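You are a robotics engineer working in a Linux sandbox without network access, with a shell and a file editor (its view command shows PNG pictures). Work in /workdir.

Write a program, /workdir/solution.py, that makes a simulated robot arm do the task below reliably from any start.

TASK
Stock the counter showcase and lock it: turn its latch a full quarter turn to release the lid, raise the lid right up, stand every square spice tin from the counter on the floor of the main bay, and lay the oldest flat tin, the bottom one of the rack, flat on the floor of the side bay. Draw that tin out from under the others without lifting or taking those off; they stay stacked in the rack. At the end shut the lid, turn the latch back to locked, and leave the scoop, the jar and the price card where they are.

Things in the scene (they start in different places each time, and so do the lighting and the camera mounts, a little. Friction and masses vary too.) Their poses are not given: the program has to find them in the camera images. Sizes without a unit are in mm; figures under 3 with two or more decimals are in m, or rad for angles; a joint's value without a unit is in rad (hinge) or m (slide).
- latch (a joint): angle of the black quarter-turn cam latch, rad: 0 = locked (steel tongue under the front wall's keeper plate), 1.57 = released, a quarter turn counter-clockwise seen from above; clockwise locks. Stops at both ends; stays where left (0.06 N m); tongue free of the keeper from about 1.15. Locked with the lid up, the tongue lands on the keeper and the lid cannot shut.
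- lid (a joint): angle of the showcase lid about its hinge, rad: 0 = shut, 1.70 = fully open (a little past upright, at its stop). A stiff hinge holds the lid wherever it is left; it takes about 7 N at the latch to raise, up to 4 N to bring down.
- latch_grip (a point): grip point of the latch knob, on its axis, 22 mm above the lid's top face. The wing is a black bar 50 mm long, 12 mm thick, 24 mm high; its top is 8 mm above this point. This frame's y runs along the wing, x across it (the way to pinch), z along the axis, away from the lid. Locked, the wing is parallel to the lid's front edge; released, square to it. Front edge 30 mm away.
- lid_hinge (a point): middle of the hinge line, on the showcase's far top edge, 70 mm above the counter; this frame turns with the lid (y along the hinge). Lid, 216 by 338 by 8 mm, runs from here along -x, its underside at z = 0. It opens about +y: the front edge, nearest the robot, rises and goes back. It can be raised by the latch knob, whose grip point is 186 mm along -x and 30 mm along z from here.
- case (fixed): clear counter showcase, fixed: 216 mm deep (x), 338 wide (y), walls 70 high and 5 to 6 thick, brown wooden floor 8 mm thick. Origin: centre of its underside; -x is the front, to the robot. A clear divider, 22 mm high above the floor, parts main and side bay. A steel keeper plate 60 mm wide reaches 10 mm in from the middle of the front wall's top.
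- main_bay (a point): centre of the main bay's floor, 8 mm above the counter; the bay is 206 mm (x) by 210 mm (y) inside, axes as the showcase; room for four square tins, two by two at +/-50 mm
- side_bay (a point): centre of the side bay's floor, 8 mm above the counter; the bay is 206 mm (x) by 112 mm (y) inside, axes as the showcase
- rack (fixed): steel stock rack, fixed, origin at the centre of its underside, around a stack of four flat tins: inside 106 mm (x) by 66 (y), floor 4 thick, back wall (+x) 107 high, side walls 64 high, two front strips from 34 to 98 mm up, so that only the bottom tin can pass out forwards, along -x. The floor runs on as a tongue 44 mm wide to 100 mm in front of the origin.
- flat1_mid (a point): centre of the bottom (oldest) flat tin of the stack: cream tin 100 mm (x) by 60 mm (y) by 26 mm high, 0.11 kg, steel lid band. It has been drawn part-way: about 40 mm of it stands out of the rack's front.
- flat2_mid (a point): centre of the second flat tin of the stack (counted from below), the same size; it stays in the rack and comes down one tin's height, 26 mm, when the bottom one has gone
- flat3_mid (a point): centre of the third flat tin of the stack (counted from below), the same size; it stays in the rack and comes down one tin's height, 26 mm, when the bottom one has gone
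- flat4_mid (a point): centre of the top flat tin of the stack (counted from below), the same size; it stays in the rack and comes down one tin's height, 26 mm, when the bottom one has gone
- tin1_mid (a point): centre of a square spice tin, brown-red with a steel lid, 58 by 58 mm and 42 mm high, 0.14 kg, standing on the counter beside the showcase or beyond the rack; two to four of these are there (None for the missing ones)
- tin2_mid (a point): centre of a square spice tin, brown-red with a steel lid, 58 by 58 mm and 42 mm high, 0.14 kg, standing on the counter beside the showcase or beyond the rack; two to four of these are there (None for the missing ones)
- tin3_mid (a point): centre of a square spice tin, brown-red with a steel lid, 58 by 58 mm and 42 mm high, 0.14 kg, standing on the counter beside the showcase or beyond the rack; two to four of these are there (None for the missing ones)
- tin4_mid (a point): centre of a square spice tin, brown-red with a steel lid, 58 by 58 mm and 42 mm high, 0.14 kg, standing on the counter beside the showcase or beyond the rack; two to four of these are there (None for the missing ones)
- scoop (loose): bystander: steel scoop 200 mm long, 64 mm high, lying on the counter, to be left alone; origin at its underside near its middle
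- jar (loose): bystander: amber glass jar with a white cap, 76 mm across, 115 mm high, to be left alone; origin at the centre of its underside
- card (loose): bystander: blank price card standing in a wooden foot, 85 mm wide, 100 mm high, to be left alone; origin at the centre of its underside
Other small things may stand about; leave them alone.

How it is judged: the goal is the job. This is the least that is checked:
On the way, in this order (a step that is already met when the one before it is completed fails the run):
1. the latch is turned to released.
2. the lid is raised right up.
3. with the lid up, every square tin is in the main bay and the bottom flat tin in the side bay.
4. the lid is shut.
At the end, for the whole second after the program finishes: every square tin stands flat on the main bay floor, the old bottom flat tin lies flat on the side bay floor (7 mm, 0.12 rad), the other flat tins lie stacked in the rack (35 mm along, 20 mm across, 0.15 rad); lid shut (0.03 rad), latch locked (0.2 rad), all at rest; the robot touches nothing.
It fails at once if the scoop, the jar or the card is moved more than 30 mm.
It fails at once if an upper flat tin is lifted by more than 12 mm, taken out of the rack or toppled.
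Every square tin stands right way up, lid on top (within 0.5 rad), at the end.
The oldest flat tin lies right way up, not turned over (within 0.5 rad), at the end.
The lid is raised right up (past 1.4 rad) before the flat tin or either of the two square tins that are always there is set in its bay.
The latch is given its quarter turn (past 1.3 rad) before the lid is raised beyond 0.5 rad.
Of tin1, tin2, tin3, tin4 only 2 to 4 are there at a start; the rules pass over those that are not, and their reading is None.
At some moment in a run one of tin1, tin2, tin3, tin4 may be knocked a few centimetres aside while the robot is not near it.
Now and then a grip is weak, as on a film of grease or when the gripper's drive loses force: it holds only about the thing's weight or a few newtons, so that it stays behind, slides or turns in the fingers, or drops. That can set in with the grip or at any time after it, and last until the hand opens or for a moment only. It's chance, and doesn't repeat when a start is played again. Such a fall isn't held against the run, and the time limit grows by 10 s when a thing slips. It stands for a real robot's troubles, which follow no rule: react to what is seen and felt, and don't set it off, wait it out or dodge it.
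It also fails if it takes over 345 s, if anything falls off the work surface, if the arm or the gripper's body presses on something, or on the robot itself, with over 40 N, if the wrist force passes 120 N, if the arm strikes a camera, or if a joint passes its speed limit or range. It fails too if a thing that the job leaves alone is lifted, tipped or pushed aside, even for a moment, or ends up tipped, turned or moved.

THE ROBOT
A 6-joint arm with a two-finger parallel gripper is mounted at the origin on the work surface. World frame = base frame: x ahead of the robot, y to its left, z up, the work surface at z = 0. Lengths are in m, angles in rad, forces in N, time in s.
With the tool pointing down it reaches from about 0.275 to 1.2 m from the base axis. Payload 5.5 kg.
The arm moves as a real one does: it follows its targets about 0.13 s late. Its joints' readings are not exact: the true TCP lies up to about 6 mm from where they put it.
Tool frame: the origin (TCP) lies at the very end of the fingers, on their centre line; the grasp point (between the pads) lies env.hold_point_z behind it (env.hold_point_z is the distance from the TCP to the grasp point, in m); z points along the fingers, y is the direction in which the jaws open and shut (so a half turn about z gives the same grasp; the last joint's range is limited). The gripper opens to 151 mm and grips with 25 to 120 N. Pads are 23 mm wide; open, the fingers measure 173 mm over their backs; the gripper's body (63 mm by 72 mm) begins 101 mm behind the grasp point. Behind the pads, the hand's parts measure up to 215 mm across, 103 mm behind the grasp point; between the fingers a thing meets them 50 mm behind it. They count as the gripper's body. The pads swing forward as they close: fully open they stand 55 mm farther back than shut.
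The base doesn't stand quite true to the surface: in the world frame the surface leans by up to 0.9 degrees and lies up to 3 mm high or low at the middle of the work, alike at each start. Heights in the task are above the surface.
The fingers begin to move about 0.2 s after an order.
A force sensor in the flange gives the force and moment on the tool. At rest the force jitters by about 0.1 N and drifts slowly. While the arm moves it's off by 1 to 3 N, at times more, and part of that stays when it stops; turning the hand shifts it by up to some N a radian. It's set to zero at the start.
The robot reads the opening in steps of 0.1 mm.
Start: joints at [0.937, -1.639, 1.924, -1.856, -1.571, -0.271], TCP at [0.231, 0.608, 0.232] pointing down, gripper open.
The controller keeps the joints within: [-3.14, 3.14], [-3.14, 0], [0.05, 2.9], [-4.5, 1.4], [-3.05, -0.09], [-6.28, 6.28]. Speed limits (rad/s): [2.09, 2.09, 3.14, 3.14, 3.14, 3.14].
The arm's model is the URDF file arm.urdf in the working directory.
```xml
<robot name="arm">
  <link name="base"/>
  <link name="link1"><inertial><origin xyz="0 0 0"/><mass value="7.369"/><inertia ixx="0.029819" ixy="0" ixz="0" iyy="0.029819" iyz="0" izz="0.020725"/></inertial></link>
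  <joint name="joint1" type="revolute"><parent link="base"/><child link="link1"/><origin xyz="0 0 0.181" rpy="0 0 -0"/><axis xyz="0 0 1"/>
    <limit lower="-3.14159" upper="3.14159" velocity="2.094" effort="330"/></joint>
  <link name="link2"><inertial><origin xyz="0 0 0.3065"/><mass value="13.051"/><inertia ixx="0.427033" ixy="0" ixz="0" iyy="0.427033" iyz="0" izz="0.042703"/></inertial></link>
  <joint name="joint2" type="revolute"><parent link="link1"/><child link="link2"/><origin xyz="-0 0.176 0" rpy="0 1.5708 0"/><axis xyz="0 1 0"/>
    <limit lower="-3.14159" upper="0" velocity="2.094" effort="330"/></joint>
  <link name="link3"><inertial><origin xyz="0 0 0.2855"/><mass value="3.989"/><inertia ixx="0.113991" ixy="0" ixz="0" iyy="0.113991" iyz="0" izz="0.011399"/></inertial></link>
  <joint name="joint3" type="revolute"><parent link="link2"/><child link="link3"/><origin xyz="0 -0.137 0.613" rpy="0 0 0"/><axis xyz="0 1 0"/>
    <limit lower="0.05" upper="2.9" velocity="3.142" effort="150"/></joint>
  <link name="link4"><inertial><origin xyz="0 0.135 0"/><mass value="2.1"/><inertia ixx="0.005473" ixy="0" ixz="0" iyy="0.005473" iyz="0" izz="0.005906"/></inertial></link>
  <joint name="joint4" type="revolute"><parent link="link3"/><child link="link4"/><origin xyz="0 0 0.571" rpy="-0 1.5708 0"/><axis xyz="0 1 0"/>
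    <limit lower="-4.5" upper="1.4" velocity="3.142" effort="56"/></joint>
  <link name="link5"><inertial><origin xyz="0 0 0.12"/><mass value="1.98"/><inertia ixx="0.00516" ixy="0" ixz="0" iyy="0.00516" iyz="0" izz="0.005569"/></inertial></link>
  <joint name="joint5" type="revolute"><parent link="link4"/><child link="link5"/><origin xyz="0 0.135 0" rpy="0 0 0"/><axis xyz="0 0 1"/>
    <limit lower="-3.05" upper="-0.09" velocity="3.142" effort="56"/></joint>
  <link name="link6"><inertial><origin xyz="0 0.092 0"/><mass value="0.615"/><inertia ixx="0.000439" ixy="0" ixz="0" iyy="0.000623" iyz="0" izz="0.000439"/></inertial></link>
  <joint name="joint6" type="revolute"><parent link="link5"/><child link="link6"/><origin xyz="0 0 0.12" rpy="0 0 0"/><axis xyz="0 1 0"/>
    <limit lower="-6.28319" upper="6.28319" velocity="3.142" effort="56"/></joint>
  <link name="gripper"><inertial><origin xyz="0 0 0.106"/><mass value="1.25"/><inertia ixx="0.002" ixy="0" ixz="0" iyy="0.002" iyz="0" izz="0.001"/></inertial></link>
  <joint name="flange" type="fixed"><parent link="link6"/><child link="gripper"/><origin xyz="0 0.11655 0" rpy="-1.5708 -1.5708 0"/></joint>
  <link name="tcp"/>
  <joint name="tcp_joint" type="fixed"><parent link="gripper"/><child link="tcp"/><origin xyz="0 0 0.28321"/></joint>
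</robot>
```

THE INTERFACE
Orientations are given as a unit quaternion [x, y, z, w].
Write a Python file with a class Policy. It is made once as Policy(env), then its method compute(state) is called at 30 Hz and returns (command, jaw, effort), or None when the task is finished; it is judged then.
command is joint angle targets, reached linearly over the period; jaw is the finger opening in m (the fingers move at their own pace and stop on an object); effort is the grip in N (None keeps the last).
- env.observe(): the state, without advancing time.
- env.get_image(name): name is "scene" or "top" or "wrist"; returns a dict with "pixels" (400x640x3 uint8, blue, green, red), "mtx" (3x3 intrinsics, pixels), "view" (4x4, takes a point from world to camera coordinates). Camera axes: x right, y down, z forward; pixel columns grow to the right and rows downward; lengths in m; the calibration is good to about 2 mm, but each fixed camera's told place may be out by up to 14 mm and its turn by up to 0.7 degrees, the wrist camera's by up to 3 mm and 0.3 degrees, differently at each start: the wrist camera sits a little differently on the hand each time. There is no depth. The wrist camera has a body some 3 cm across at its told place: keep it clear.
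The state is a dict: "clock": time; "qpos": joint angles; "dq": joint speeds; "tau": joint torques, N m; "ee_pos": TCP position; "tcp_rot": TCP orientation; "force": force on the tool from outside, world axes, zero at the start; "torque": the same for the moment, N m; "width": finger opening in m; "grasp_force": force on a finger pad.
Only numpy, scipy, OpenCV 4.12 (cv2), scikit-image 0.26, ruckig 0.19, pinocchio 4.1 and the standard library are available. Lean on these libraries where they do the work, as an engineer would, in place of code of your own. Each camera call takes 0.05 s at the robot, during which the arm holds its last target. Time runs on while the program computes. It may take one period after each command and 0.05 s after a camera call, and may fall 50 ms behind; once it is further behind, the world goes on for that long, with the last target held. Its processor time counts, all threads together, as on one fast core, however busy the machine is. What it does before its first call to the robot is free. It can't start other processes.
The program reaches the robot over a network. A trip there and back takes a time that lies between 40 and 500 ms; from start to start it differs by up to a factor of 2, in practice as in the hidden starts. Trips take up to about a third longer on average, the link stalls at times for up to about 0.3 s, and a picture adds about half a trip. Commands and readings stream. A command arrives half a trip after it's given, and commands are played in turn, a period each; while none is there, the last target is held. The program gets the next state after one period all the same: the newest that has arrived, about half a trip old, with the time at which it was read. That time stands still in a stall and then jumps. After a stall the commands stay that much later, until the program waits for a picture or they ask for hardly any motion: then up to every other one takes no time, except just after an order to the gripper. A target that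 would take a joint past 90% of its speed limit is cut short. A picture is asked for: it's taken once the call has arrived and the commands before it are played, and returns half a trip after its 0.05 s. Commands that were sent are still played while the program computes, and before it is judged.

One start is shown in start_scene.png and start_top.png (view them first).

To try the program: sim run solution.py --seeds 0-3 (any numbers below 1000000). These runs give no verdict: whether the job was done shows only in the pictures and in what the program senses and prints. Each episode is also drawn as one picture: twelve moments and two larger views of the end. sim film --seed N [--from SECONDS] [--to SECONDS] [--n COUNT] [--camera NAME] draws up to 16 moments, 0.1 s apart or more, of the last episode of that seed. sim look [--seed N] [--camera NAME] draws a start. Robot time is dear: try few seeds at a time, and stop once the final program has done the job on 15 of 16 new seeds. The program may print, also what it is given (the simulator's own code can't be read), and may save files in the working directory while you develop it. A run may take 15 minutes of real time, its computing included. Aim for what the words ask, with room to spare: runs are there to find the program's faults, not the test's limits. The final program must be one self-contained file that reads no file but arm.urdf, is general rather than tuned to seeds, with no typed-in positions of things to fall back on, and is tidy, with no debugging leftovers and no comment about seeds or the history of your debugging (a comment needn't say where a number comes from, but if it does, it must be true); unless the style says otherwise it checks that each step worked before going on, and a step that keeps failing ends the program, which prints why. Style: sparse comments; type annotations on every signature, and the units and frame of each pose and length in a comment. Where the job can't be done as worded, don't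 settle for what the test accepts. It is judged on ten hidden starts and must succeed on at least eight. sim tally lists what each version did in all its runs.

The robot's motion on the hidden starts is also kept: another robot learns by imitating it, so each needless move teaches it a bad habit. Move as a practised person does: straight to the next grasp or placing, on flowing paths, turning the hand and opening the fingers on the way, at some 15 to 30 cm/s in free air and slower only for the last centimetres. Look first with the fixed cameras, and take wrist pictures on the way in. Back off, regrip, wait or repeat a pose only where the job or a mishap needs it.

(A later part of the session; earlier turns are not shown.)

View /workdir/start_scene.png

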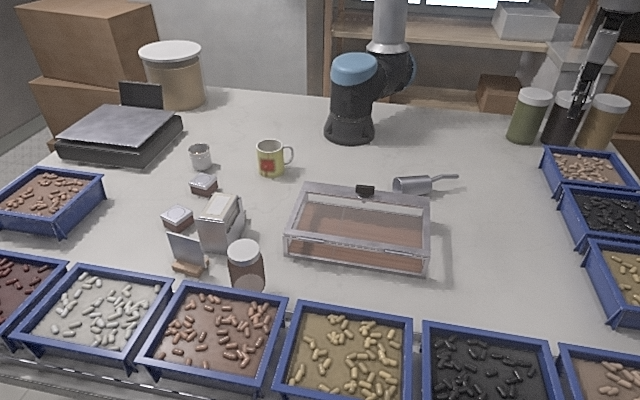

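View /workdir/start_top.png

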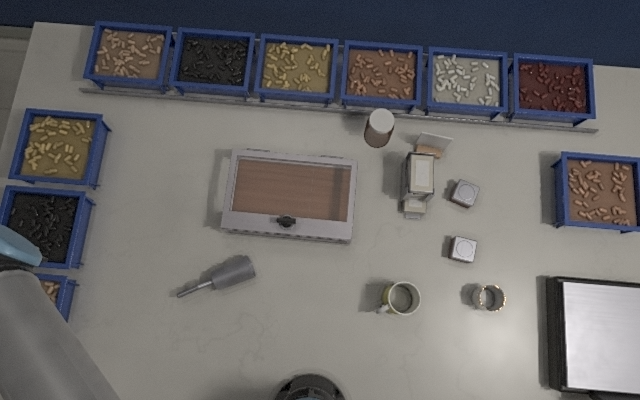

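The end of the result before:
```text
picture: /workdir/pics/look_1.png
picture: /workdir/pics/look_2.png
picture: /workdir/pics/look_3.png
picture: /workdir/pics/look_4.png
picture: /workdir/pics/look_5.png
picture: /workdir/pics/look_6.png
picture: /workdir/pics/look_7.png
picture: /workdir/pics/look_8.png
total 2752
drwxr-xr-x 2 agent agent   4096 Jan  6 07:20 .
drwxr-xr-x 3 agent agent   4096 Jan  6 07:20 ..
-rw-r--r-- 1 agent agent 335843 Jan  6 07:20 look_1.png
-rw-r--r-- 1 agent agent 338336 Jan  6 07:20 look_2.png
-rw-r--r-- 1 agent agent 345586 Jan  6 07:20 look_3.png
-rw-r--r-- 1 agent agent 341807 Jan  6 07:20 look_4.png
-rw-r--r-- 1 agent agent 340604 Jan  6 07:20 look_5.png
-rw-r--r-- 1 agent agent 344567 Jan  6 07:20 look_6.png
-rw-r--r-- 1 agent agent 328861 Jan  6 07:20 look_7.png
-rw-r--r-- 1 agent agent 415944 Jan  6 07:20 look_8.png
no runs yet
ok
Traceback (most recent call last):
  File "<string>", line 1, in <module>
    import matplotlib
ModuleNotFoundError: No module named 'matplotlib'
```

```bash
cd /workdir; python3 -c "
import cv2,numpy as np
im=[cv2.imread(f'pics/look_{i}.png') for i in range(1,9)]
print([i.shape for i in im])
cv2.imwrite('m.png',np.vstack([np.hstack(im[i:i+2]) for i in (0,2,4,6)]))"
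```

View /workdir/m.png

```text
[(400, 640, 3), (400, 640, 3), (400, 640, 3), (400, 640, 3), (400, 640, 3), (400, 640, 3), (400, 640, 3), (400, 640, 3)]
```

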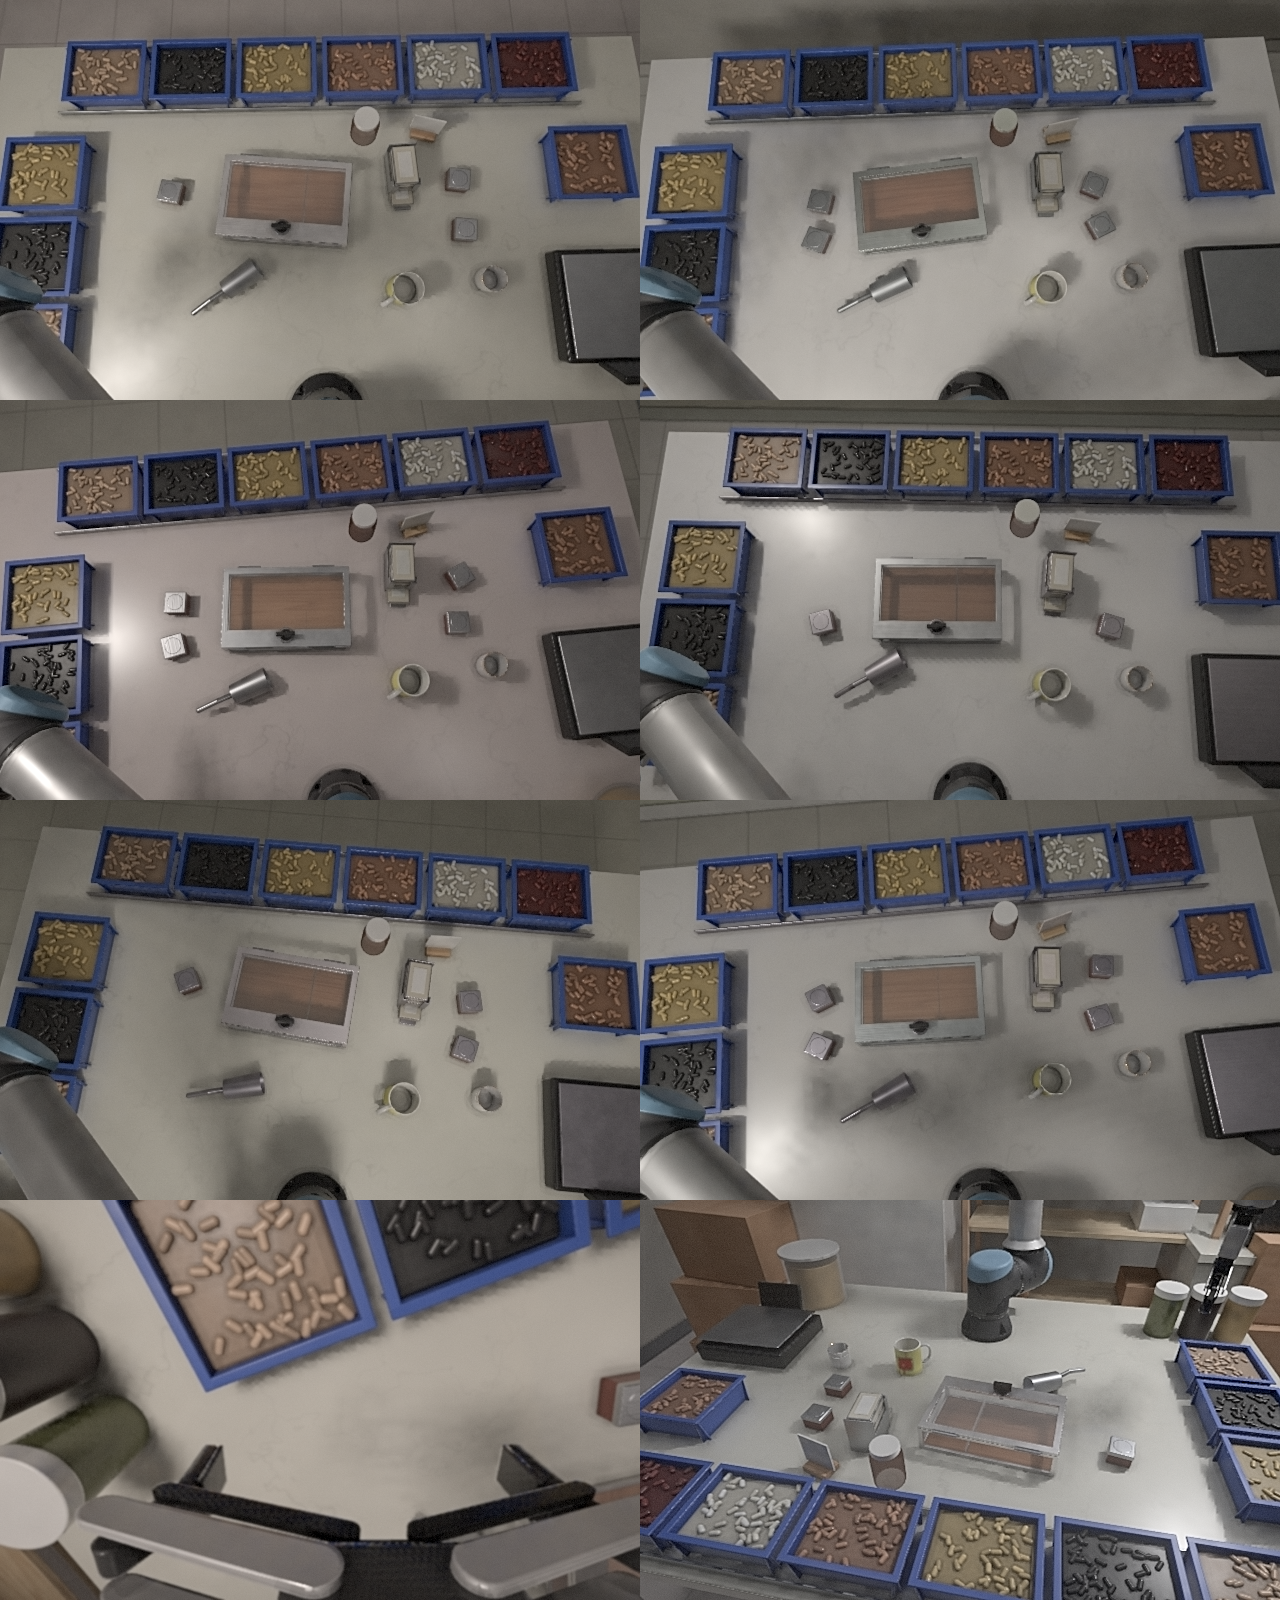

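```bash
cd /workdir; mkdir -p dev data; cat > dev/p0.py <<'E'
import numpy as np, pickle, time
from scipy.spatial.transform import Rotation as R
class Policy:
    def __init__(s, env):
        s.env=env
        print([a for a in dir(env) if not a.startswith('_')], env.hold_point_z)
        st=env.observe(); print(st)
        d={n:env.get_image(n) for n in ('top','scene','wrist')}
        d['st']=env.observe(); print(d['st']['clock'])
        np.set_printoptions(precision=4,suppress=True)
        for n in ('top','scene','wrist'):
            print(n,d[n].keys(),d[n]['mtx'],np.linalg.inv(d[n]['view']))
        T=np.eye(4);T[:3,:3]=R.from_quat(st['tcp_rot']).as_matrix();T[:3,3]=st['ee_pos']
        print(T, np.linalg.inv(T)@np.linalg.inv(d['wrist']['view']))
        pickle.dump(d,open(f'data/s_{time.time():.3f}.pkl','wb'))
    def compute(s,state): return None
E
sim run dev/p0.py --seeds 0; ls data pics
```

```text
seed 0: ran (1.83 s)
  peaks (forces smoothed over 0.04 s; joint_speed as a share of its limit): {'wrist_N': 0.04, 'joint_speed': 0.0}
  printed:
    ['Unreachable', 'get_image', 'hold_point_z', 'observe'] 0.018
    {'clock': 0.0, 'qpos': array([ 0.9369888 , -1.63870608,  1.92422144, -1.85629549, -1.57080109,
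           -0.27102945]), 'dq': array([ 4.24130786e-04, -3.11822687e-04, -6.06060630e-04, -1.02340040e-03,
           -3.39342401e-04,  2.96852020e-05]), 'tau': array([-8.91691658e-02, -4.05508304e+01, -4.70382330e+01, -4.56803412e+00,
           -4.63342754e-02,  2.69422041e-02]), 'ee_pos': array([0.23069028, 0.60768825, 0.23199982]), 'tcp_rot': array([ 8.23065266e-01,  5.67946800e-01, -6.87605607e-06,  4.89600316e-06]), 'force': array([0., 0., 0.]), 'torque': array([-6.60103402e-05, -9.28786576e-04,  5.61832659e-04]), 'grasp_force': 0.0, 'width': 0.15082199999999998}
    0.4917
    top dict_keys(['pixels', 'mtx', 'view']) [[442.7355   0.     322.2883]
     [  0.     442.7355 201.7541]
     [  0.       0.       1.    ]] [[-0.0302 -0.9761  0.2152  0.285 ]
     [-0.9995  0.0317  0.0035 -0.005 ]
     [-0.0102 -0.2149 -0.9766  1.2038]
     [ 0.      0.      0.      1.    ]]
    scene dict_keys(['pixels', 'mtx', 'view']) [[394.6337   0.     324.8998]
     [  0.     394.6337 202.1958]
     [  0.       0.       1.    ]] [[-0.1776  0.6221 -0.7625  1.2953]
     [ 0.9839  0.1282 -0.1245  0.1444]
     [ 0.0203 -0.7724 -0.6348  0.7395]
     [ 0.      0.      0.      1.    ]]
    wrist dict_keys(['pixels', 'mtx', 'view']) [[344.6088   0.     323.8455]
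     [  0.     344.6088 203.6014]
     [  0.       0.       1.    ]] [[ 0.9349 -0.3328 -0.1236  0.2455]
     [-0.355  -0.8747 -0.3301  0.7058]
     [ 0.0018  0.3525 -0.9358  0.4554]
     [ 0.      0.      0.      1.    ]]
    [[ 0.3549  0.9349 -0.      0.2307]
     [ 0.9349 -0.3549 -0.      0.6077]
     [-0.      0.     -1.      0.232 ]
     [ 0.      0.      0.      1.    ]] [[-0.0001 -0.9358 -0.3525  0.097 ]
     [ 1.     -0.0007  0.0016 -0.021 ]
     [-0.0018 -0.3525  0.9358 -0.2234]
     [ 0.      0.      0.      1.    ]]
1 run
data:
s_1799220065.080.pkl

pics:
look_1.png
look_2.png
look_3.png
look_4.png
look_5.png
look_6.png
look_7.png
look_8.png
```

```bash
cd /workdir; cat > dev/u.py <<'E'
import numpy as np, cv2, pickle
np.set_printoptions(precision=4,suppress=True,linewidth=160)
def ortho(im,z,x0,x1,y0,y1,res):
    xs=np.arange(x1,x0,-res);ys=np.arange(y1,y0,-res)
    X,Y=np.meshgrid(xs,ys,indexing='ij')
    P=np.stack([X,Y,np.full_like(X,z),np.ones_like(X)],-1)@im['view'].T
    uv=P[...,:3]@im['mtx'].T;uv=(uv[...,:2]/uv[...,2:]).astype(np.float32)
    o=cv2.remap(im['pixels'],uv[...,0],uv[...,1],cv2.INTER_CUBIC)
    return o
E
python3 -c "
import sys,glob;sys.path.insert(0,'dev')
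from u import *
d=pickle.load(open(glob.glob('data/s_*')[0],'rb'))
o=[ortho(d[n],0.06,0.3,0.9,-0.6,0.6,0.001) for n in ('top','scene')]
for a in o:
  for k in range(0,1200,100): a[:8,k]=255
  for k in range(0,600,100): a[k,:8]=255
cv2.imwrite('m.png',np.vstack(o))"
```

View /workdir/m.png

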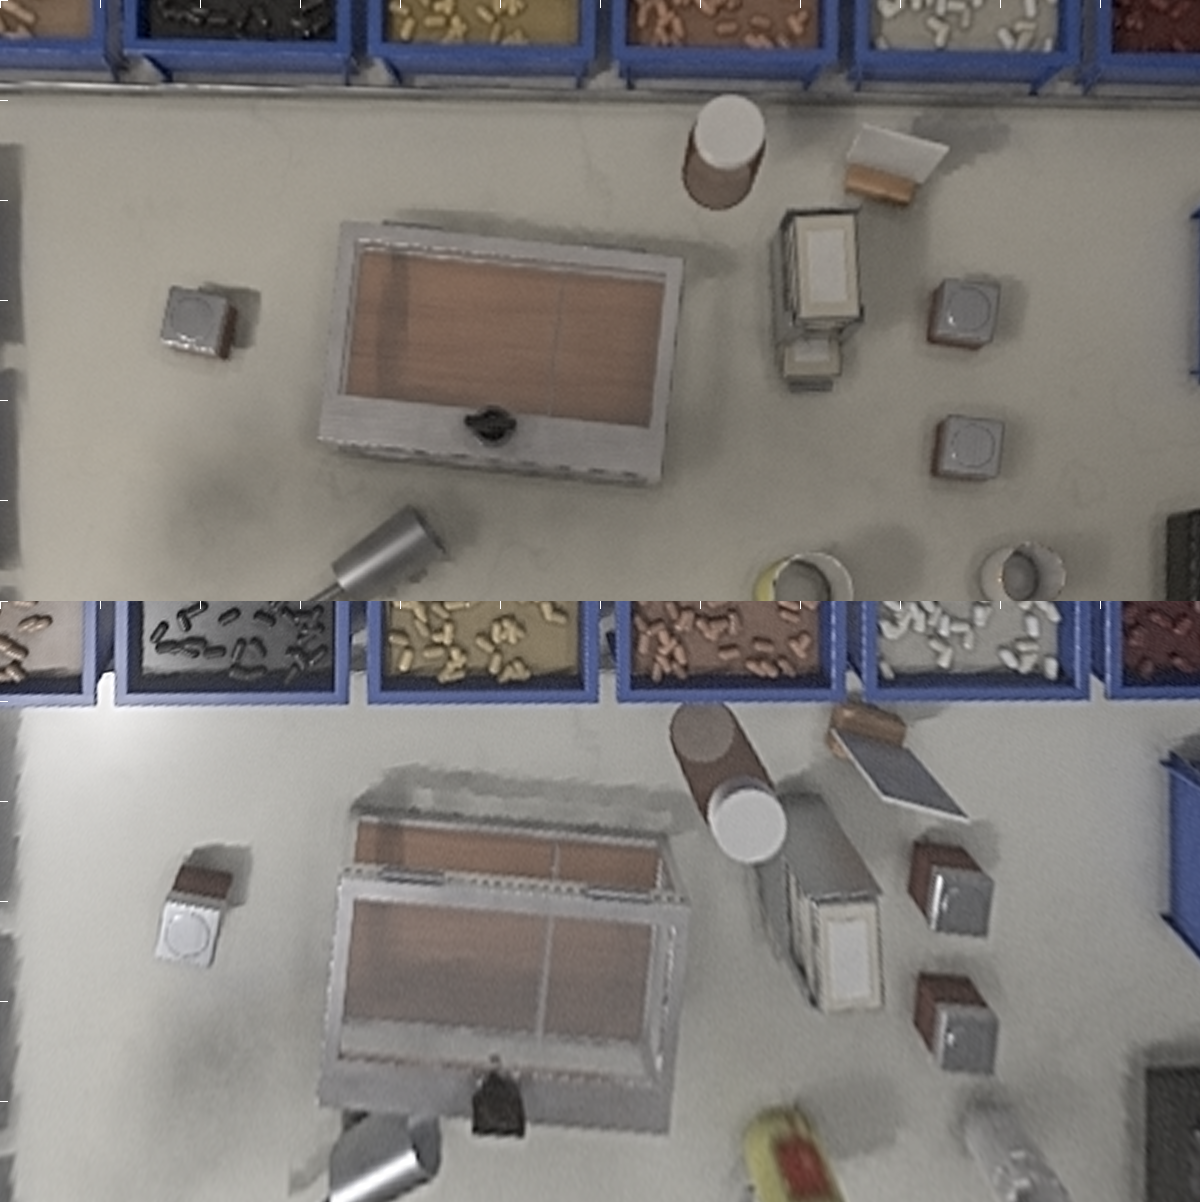

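```bash
cd /workdir; cat > dev/core.txt <<'E'
import numpy as np, pickle, time, cv2
import pinocchio as pin
from scipy.spatial.transform import Rotation as R
from scipy.ndimage import uniform_filter1d
DT=1/30
def rot(yaw,tilt):
    return (R.from_euler('z',yaw)*R.from_euler('y',tilt)*R.from_euler('x',np.pi)).as_matrix()
class Base:
    def __init__(s, env):
        s.env=env; s.m=pin.buildModelFromUrdf('arm.urdf'); s.d=s.m.createData(); s.f=s.m.getFrameId('tcp')
        s.st=env.observe(); s.q=s.st['qpos'].copy(); M=R.from_quat(s.st['tcp_rot']).as_matrix()
        s.x=np.r_[s.st['ee_pos'],np.arctan2(M[1,0],M[0,0]),0]; s.jaw=0.151; s.eff=25; s.log=[]; s.ims={}
        s.g=s.run()
    def ik(s,x):
        T=pin.SE3(rot(x[3],x[4]),x[:3].copy()); q=s.q.copy()
        for _ in range(10):
            pin.framesForwardKinematics(s.m,s.d,q)
            e=pin.log(s.d.oMf[s.f].actInv(T)).vector
            if np.abs(e).max()<1e-6: break
            q+=np.linalg.solve(pin.computeFrameJacobian(s.m,s.d,q,s.f),e)
        return q
    def go(s,x,v=0.25):
        x=np.array(x,float);a=s.x.copy();L=np.linalg.norm((x-a)*[1,1,1,.2,.3]);n=max(int(1.6*L/v/DT),12)
        for i in range(1,n+1):
            u=i/n; s.x=a+(x-a)*(3*u*u-2*u**3); s.q=s.ik(s.x); yield
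    def wait(s,t):
        for _ in range(int(t/DT)): yield
    def snap(s,k,n='wrist'):
        im=s.env.get_image(n); im['st']=s.env.observe(); im['x']=s.x.copy(); s.ims[k]=im
    def compute(s,state):
        s.st=state
        try: next(s.g)
        except StopIteration:
            pickle.dump((s.ims,s.log),open(f'data/{TAG}_{time.time():.3f}.pkl','wb')); return None
        s.log.append((state,s.x.copy(),s.jaw))
        return s.q,s.jaw,s.eff
E
cat dev/core.txt > dev/p1.py; cat >> dev/p1.py <<'E'
TAG='p1'
class Policy(Base):
    def run(s):
        pi=np.pi
        s.snap('top','top'); s.snap('scene','scene'); s.snap('w151')
        s.jaw=.05
        yield from s.go([.48,.11,.2,pi/2,0]); yield from s.wait(.3); s.snap('knob')
        yield from s.go([.48,.11,.15,pi/2,0]); s.snap('knob2a'); yield from s.wait(.3); s.snap('knob2')
        yield from s.go([.55,.11,.2,pi,0]); yield from s.wait(.3); s.snap('case')
        s.jaw=.09
        yield from s.go([.53,.40,.13,pi,0]); yield from s.wait(.3); s.snap('tinL')
        yield from s.go([.53,.40,.2,pi,0])
        yield from s.go([.53,-.2,.2,pi,0])
        yield from s.go([.52,-.21,.13,pi,0.35]); yield from s.wait(.3); s.snap('rack')
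        yield from s.go([.55,-.21,.2,pi,0]); yield from s.wait(.3); s.snap('rack2')
        yield from s.go([.53,-.37,.15,pi,0]); yield from s.wait(.3); s.snap('tinR')
        yield from s.go([.6,.1,.3,pi,0])
        for w in (0,.012,.03,.058,.09,.12):
            s.jaw=w; yield from s.wait(1.2); s.snap(f'w{int(w*1000)}'); s.snap(f's{int(w*1000)}','scene')
E
sim run dev/p1.py --seeds 0; cat > dev/show.py <<'E'
import sys,glob;sys.path.insert(0,'dev')
from u import *
ims,log=pickle.load(open(sorted(glob.glob(f'data/{sys.argv[1]}*'))[-1],'rb'))
ks=sys.argv[2:]
L=[ims[k]['pixels'] for k in ks]
if len(L)%2: L.append(L[0]*0)
cv2.imwrite('m.png',cv2.resize(np.vstack([np.hstack(L[i:i+2]) for i in range(0,len(L),2)]),None,fx=1.4,fy=1.4,interpolation=cv2.INTER_CUBIC))
E
python3 dev/show.py p1 knob knob2a case tinL rack rack2 tinR w0
```

View /workdir/m.png

```text
seed 0: ran (32.87 s, 0.06 s of it while the program computed)
  peaks (forces smoothed over 0.04 s; joint_speed as a share of its limit): {'wrist_N': 2.04, 'joint_speed': 0.35}
seed 0 drawn, picture: /workdir/pics/film_2_0.png
1 run
```

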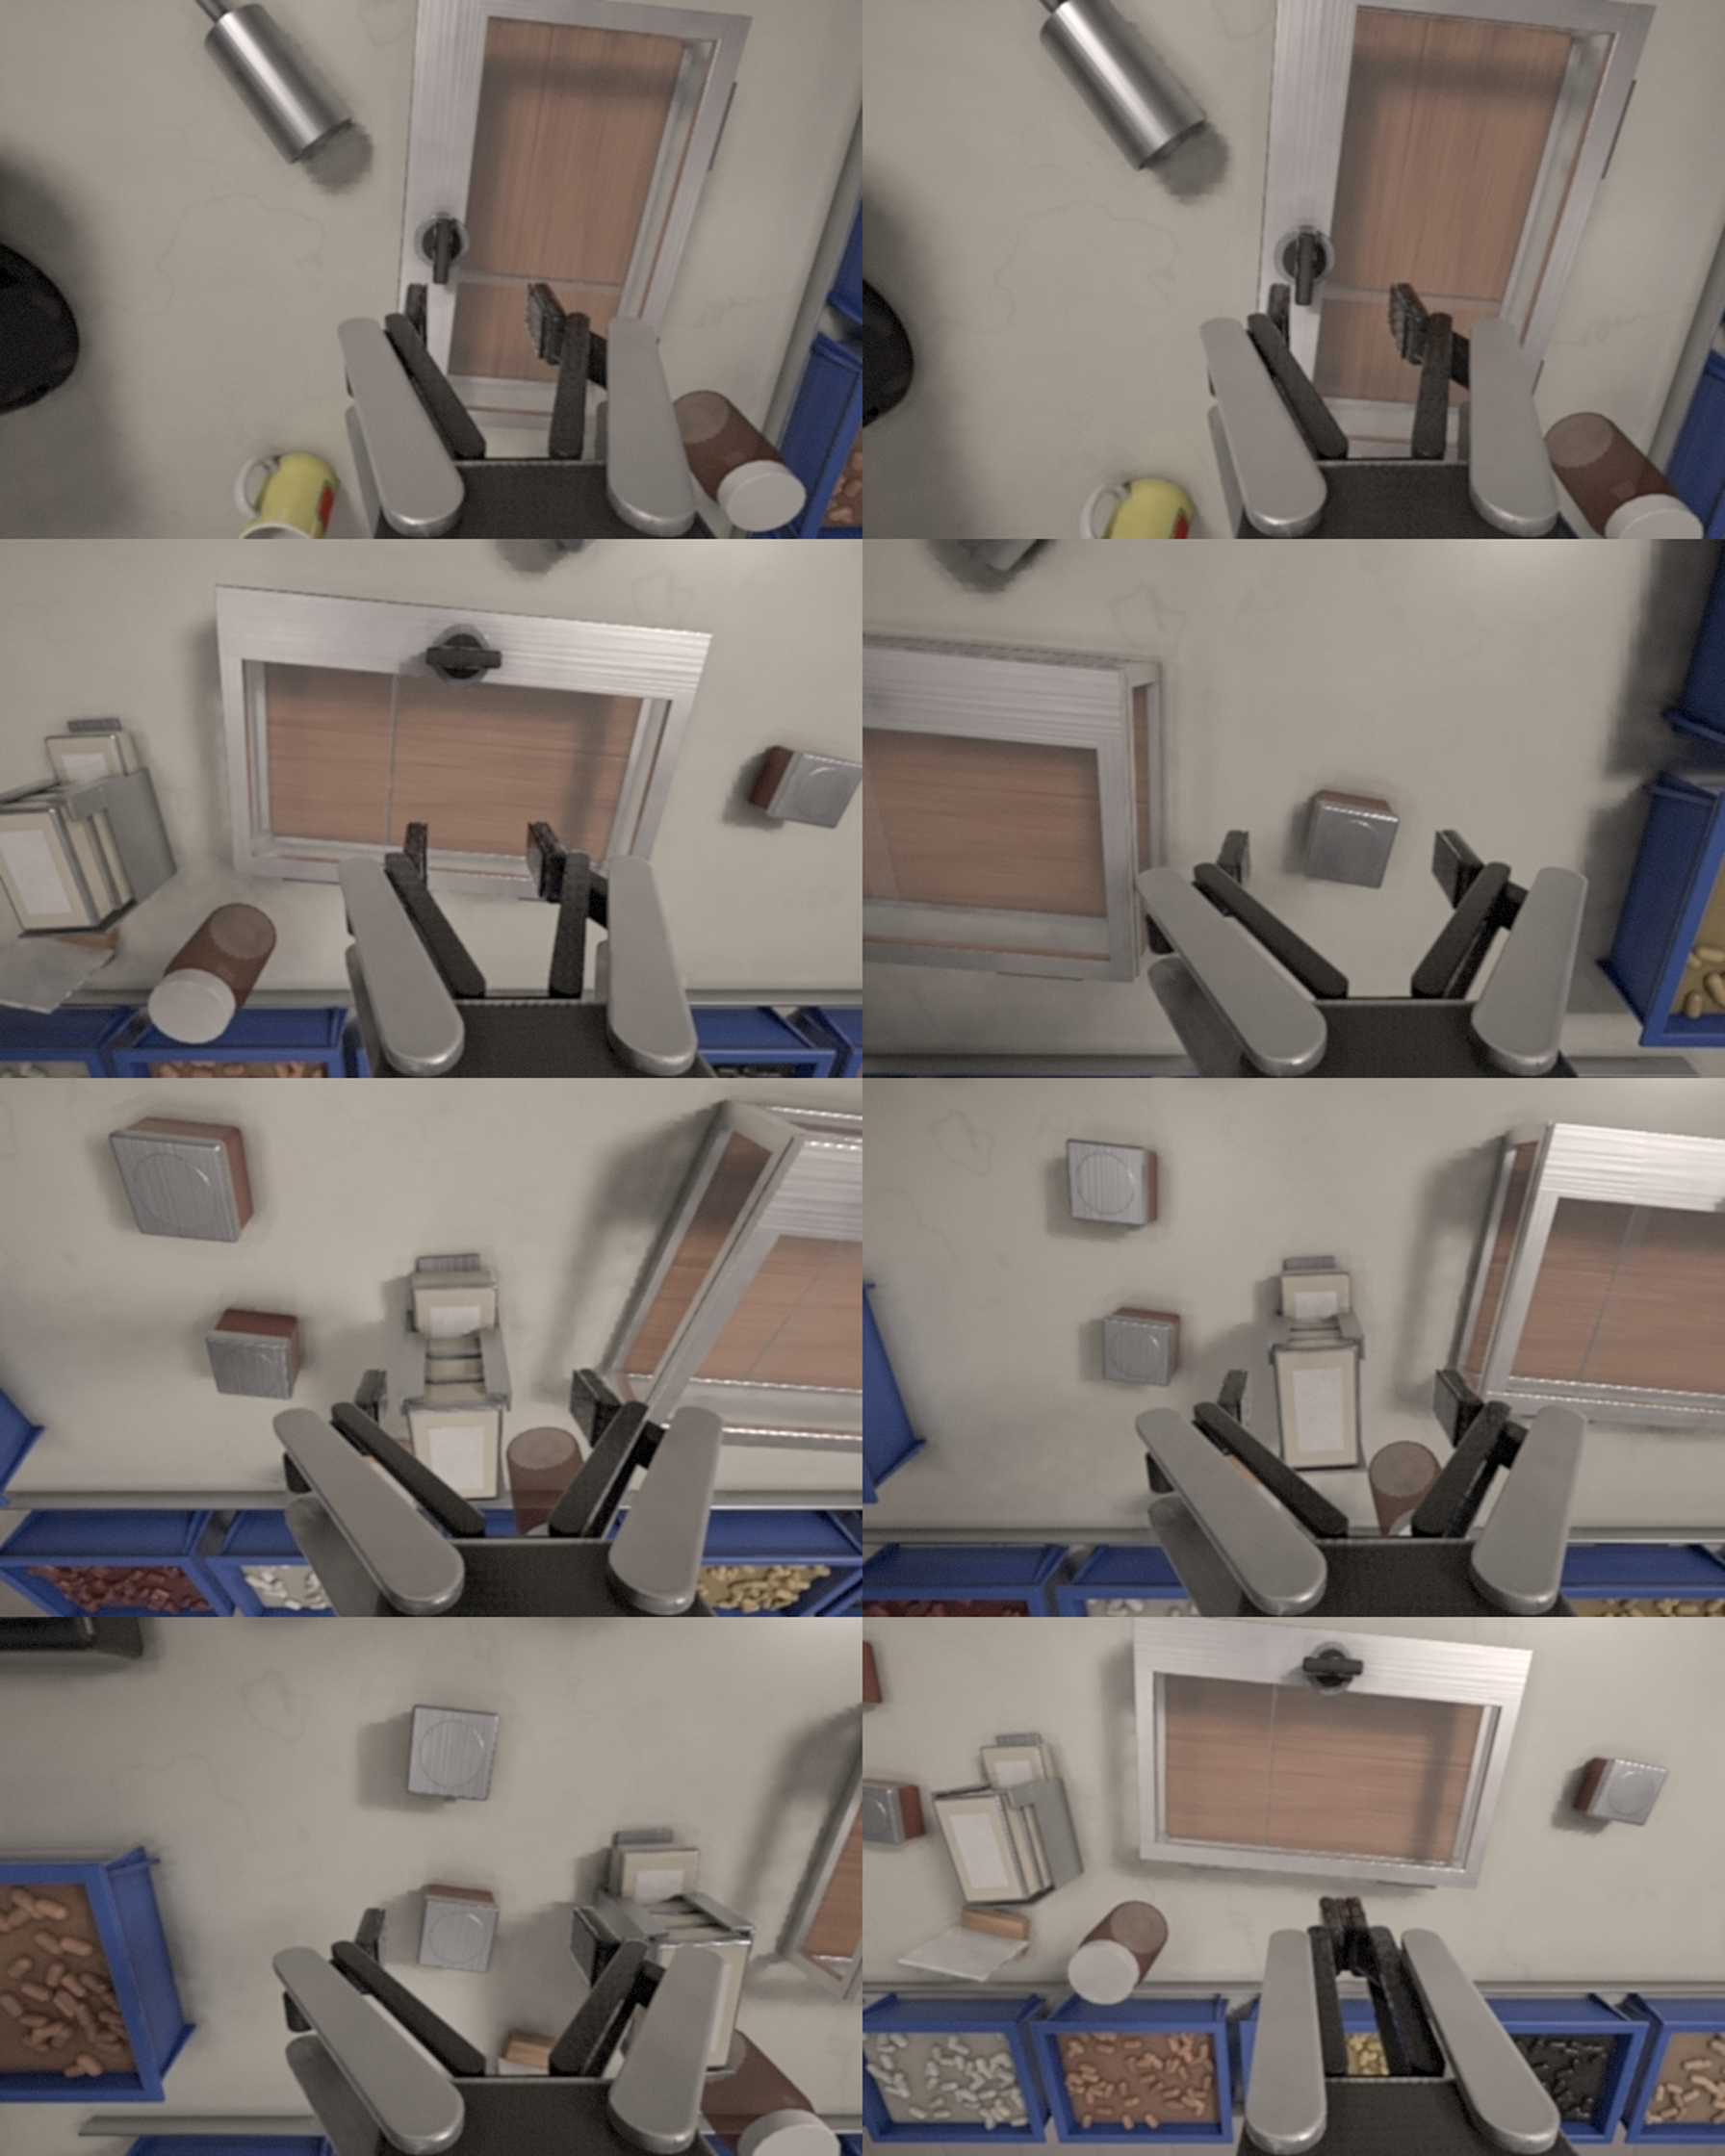

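```bash
cd /workdir; cat > dev/g.py <<'E'
import sys,glob;sys.path.insert(0,'dev')
from u import *
from scipy.spatial.transform import Rotation as R
ims,log=pickle.load(open(sorted(glob.glob('data/p1*'))[-1],'rb'))
def plane(im,x,res=.0004):
    st=im['st'];T=np.eye(4);T[:3,:3]=R.from_quat(st['tcp_rot']).as_matrix();T[:3,3]=st['ee_pos']
    Z,Y=np.meshgrid(np.arange(-.15,.02,res),np.arange(-.12,.12,res),indexing='ij')
    P=np.stack([Z*0+x,Y,Z,Z*0+1],-1)@T.T@im['view'].T
    uv=P[...,:3]@im['mtx'].T;uv=(uv[...,:2]/uv[...,2:]).astype(np.float32)
    o=cv2.remap(im['pixels'],uv[...,0],uv[...,1],cv2.INTER_CUBIC)
    o=np.clip(255*(o/255)**.6,0,255).astype(np.uint8)
    o[::25,::5]=(0,255,255);o[::5,::25]=(0,255,255);o[375,::2]=(0,0,255);o[::2,300]=(0,0,255)
    return o
print([(k,ims[k]['st']['width']) for k in ims])
cv2.imwrite('m.png',np.vstack([np.hstack([plane(ims[k],.0115) for k in r]) for r in (('w0','w30','w58'),('w90','w120','w151'))]+[np.hstack([plane(ims[k],0) for k in ('s0','s58','s90')])]))
t=np.array([l[0]['clock'] for l in log]);w=np.array([l[0]['width'] for l in log]);j=np.array([l[2] for l in log])
print(np.c_[t,w,j][:50:2])
print(np.c_[t,[l[0]['force'] for l in log],[l[0]['torque'] for l in log],[l[0]['ee_pos']-l[1][:3] for l in log]][::15])
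E
python3 dev/g.py
```

View /workdir/m.png

View /workdir/pics/film_2_0.png

```text
[('top', 0.15082199999999998), ('scene', 0.15082199999999998), ('w151', 0.15082199999999998), ('knob', 0.04998), ('knob2a', 0.04998), ('knob2', 0.04998), ('case', 0.04998), ('tinL', 0.089964), ('rack', 0.089964), ('rack2', 0.089964), ('tinR', 0.089964), ('w0', 0.0), ('s0', 0.0), ('w12', 0.012053999999999999), ('s12', 0.012053999999999999), ('w30', 0.029988), ('s30', 0.029988), ('w58', 0.058065), ('s58', 0.058065), ('w90', 0.089964), ('s90', 0.089964), ('w120', 0.119952), ('s120', 0.119952)]
[[0.     0.1508 0.05  ]
 [0.5583 0.1508 0.05  ]
 [0.625  0.1508 0.05  ]
 [0.6917 0.1508 0.05  ]
 [0.7583 0.1508 0.05  ]
 [0.825  0.1464 0.05  ]
 [0.8917 0.1388 0.05  ]
 [0.9583 0.1295 0.05  ]
 [1.0167 0.1201 0.05  ]
 [1.0917 0.1066 0.05  ]
 [1.1583 0.0931 0.05  ]
 [1.225  0.0806 0.05  ]
 [1.2917 0.0698 0.05  ]
 [1.3583 0.0592 0.05  ]
 [1.425  0.0504 0.05  ]
 [1.4917 0.05   0.05  ]
 [1.5583 0.05   0.05  ]
 [1.6167 0.05   0.05  ]
 [1.6917 0.05   0.05  ]
 [1.7583 0.05   0.05  ]
 [1.825  0.05   0.05  ]
 [1.8917 0.05   0.05  ]
 [1.9583 0.05   0.05  ]
 [2.025  0.05   0.05  ]
 [2.0917 0.05   0.05  ]]
[[  0.       0.       0.       0.      -0.0001  -0.0009   0.0006  -0.0001   0.0001   0.    ]
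 [  0.9917  -0.0382   1.2716  -0.5887   0.0889   0.0182  -0.0048  -0.0103   0.0205   0.0013]
 [  1.4917  -0.3174   1.1771  -0.1529   0.0547   0.0429   0.0044  -0.0195   0.0393   0.0026]
 [  1.9917  -1.1358   1.112   -0.2566   0.0268   0.0557   0.0049  -0.0247   0.0499   0.0033]
 [  2.4833  -2.3786   0.031   -0.9756   0.0043   0.0419   0.006   -0.0266   0.054    0.0035]
 [  2.9917  -2.7998  -0.8537  -0.2456  -0.0015   0.0638  -0.0029  -0.0228   0.0463   0.003 ]
 [  3.4917  -3.282    1.158   -0.8251  -0.0191   0.1044   0.0125  -0.0158   0.0321   0.002 ]
 [  3.9917  -3.5772   0.9999   0.5898  -0.0431   0.077    0.0119  -0.0047   0.0095   0.0007]
 [  4.6833  -3.8818  -0.0263   0.0029   0.0021   0.0962   0.011    0.      -0.       0.0188]
 [  5.3667  -3.0818   0.3478   0.0637  -0.0041   0.1064   0.0034  -0.      -0.       0.0001]
 [  6.05    -4.3886   0.1487  -0.1112  -0.0097   0.1548  -0.0013  -0.0067   0.      -0.0048]
 [  6.55    -8.5612  -2.1383  -0.6943  -0.0497   0.2356   0.0033  -0.0121  -0.      -0.0087]
 [  7.05   -10.1421  -5.5945   0.6111  -0.1663   0.3337  -0.029   -0.0116   0.      -0.0083]
 [  7.55   -10.1515  -8.1264  -0.2538  -0.2873   0.3338  -0.0732  -0.0051  -0.      -0.0036]
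 [  8.2333 -10.1108  -9.719    0.075   -0.3384   0.3226  -0.0604   0.0002  -0.0023   0.0006]
 [  8.7333  -8.9019 -10.2391   0.5411  -0.436    0.308   -0.0633   0.003   -0.0417   0.0101]
 [  9.2333 -10.5535  -9.8835  -0.9271  -0.3556   0.3323  -0.061    0.0043  -0.0569   0.0138]
 [  9.7333 -10.2086 -10.1845  -0.267   -0.3557   0.3273  -0.062    0.0034  -0.0466   0.0113]
 [ 10.2333 -10.905   -9.2066  -0.259   -0.2283   0.3396  -0.0769   0.0002  -0.0034   0.0008]
 [ 10.925  -10.4582 -11.1783  -2.3669  -0.3337   0.3464  -0.0812  -0.0003  -0.0002  -0.0472]
 [ 11.425   -9.9485 -10.0798  -1.3547  -0.2612   0.3358  -0.0614   0.0001   0.0183  -0.0001]
 [ 11.925   -9.8224 -10.1678   0.4077  -0.2816   0.339   -0.0715   0.0001   0.0397   0.    ]
 [ 12.425  -10.4201  -8.5567  -0.3658  -0.2947   0.31    -0.0487   0.0002   0.0531   0.0001]
 [ 12.9167 -10.5532 -10.5033  -0.8174  -0.3521   0.336   -0.0719   0.0004   0.0605   0.0001]
 [ 13.425   -9.9484  -8.5708   0.63    -0.3375   0.3258  -0.077    0.0004   0.056    0.    ]
 [ 13.925  -11.0839 -10.9351   0.1492  -0.3835   0.3293  -0.0726   0.0003   0.0455   0.    ]
 [ 14.425  -11.0307 -10.0815  -0.6824  -0.4116   0.3549  -0.0672   0.0001   0.0269   0.0001]
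 [ 14.925  -10.1061 -10.4771  -0.7589  -0.4054   0.3256  -0.0738   0.0007   0.0031   0.0052]
 [ 15.425   -8.3253  -9.8509  -0.5748  -0.352    0.807   -0.1125   0.0044   0.004    0.029 ]
 [ 15.925   -9.9284  -8.9961  -3.4918  -0.3037   1.4525  -0.165   -0.0003   0.0001  -0.0001]
 [ 16.6083 -11.0765  -9.5512  -3.9617  -0.3062   1.3962  -0.1388  -0.015   -0.0001  -0.0351]
 [ 17.1083  -9.2271  -9.6793   1.776   -0.3678   0.1961  -0.0672  -0.0012  -0.0003  -0.0035]
 [ 17.8     -9.9653  -8.6296   0.8984  -0.1781   0.3009  -0.0708   0.0054   0.0424   0.0133]
 [ 18.3     -9.2507 -10.5421   0.4289  -0.4294   0.342   -0.0658   0.0054   0.041    0.0129]
 [ 18.975  -10.4489 -10.1142  -0.4087  -0.3548   0.3258  -0.0665  -0.0001  -0.0006  -0.0002]
 [ 19.4833 -11.0138 -10.5168  -0.5408  -0.4413   0.3443  -0.076   -0.0039  -0.0259  -0.0083]
 [ 19.9833 -10.1112 -11.194   -0.1028  -0.3922   0.3394  -0.0701  -0.0067  -0.0461  -0.0147]
 [ 20.4833 -11.2112 -10.5425   0.0629  -0.3772   0.3376  -0.0627  -0.0079  -0.0551  -0.0176]
 [ 20.9833 -10.7036 -11.6884  -0.062   -0.342    0.3504  -0.0766  -0.0076  -0.0531  -0.0169]
 [ 21.4833 -10.8303  -9.8477  -0.1093  -0.2879   0.3306  -0.0675  -0.0057  -0.0399  -0.0126]
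 [ 21.9833 -10.8872  -9.8522   0.3497  -0.2897   0.3419  -0.0693  -0.0022  -0.0154  -0.0049]
 [ 22.4833 -10.2308  -9.9396  -0.1492  -0.3458   0.3226  -0.0607  -0.      -0.0001  -0.    ]
 [ 22.9833 -10.0682  -9.7987  -0.1996  -0.347    0.3241  -0.0609  -0.       0.       0.    ]
 [ 23.8083 -10.3891  -9.7456  -0.08    -0.348    0.3216  -0.0856  -0.       0.       0.    ]
 [ 24.3333  -9.9942 -10.0366  -0.2171  -0.353    0.3253  -0.0598  -0.       0.      -0.    ]
 [ 24.825  -10.1269  -9.7412  -0.3219  -0.338    0.3254  -0.0753   0.      -0.       0.    ]
 [ 25.6833 -10.2761  -9.6518  -0.4888  -0.3415   0.3368  -0.0667   0.      -0.       0.    ]
 [ 26.1833 -10.1707  -9.6991  -0.0485  -0.3383   0.339   -0.0649  -0.       0.       0.    ]
 [ 26.9167 -10.2842 -10.0027  -0.1999  -0.3442   0.3334  -0.0663  -0.      -0.      -0.    ]
 [ 27.55   -10.4438 -10.0026  -0.1232  -0.3451   0.3233  -0.0718  -0.       0.      -0.    ]
 [ 28.4083 -10.2013  -9.9418  -0.0639  -0.3555   0.33    -0.059    0.      -0.      -0.    ]
 [ 28.9083 -10.3046  -9.7391  -0.113   -0.3395   0.3342  -0.0739   0.       0.       0.    ]
 [ 29.4083 -10.2334 -10.1096   0.1754  -0.3546   0.3355  -0.0502  -0.      -0.      -0.    ]
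 [ 30.15   -10.3769 -10.1176  -0.0583  -0.3439   0.3377  -0.0685  -0.      -0.      -0.    ]
 [ 30.7667 -10.1834 -10.1099  -0.0884  -0.3483   0.3338  -0.0717   0.      -0.      -0.    ]]
```

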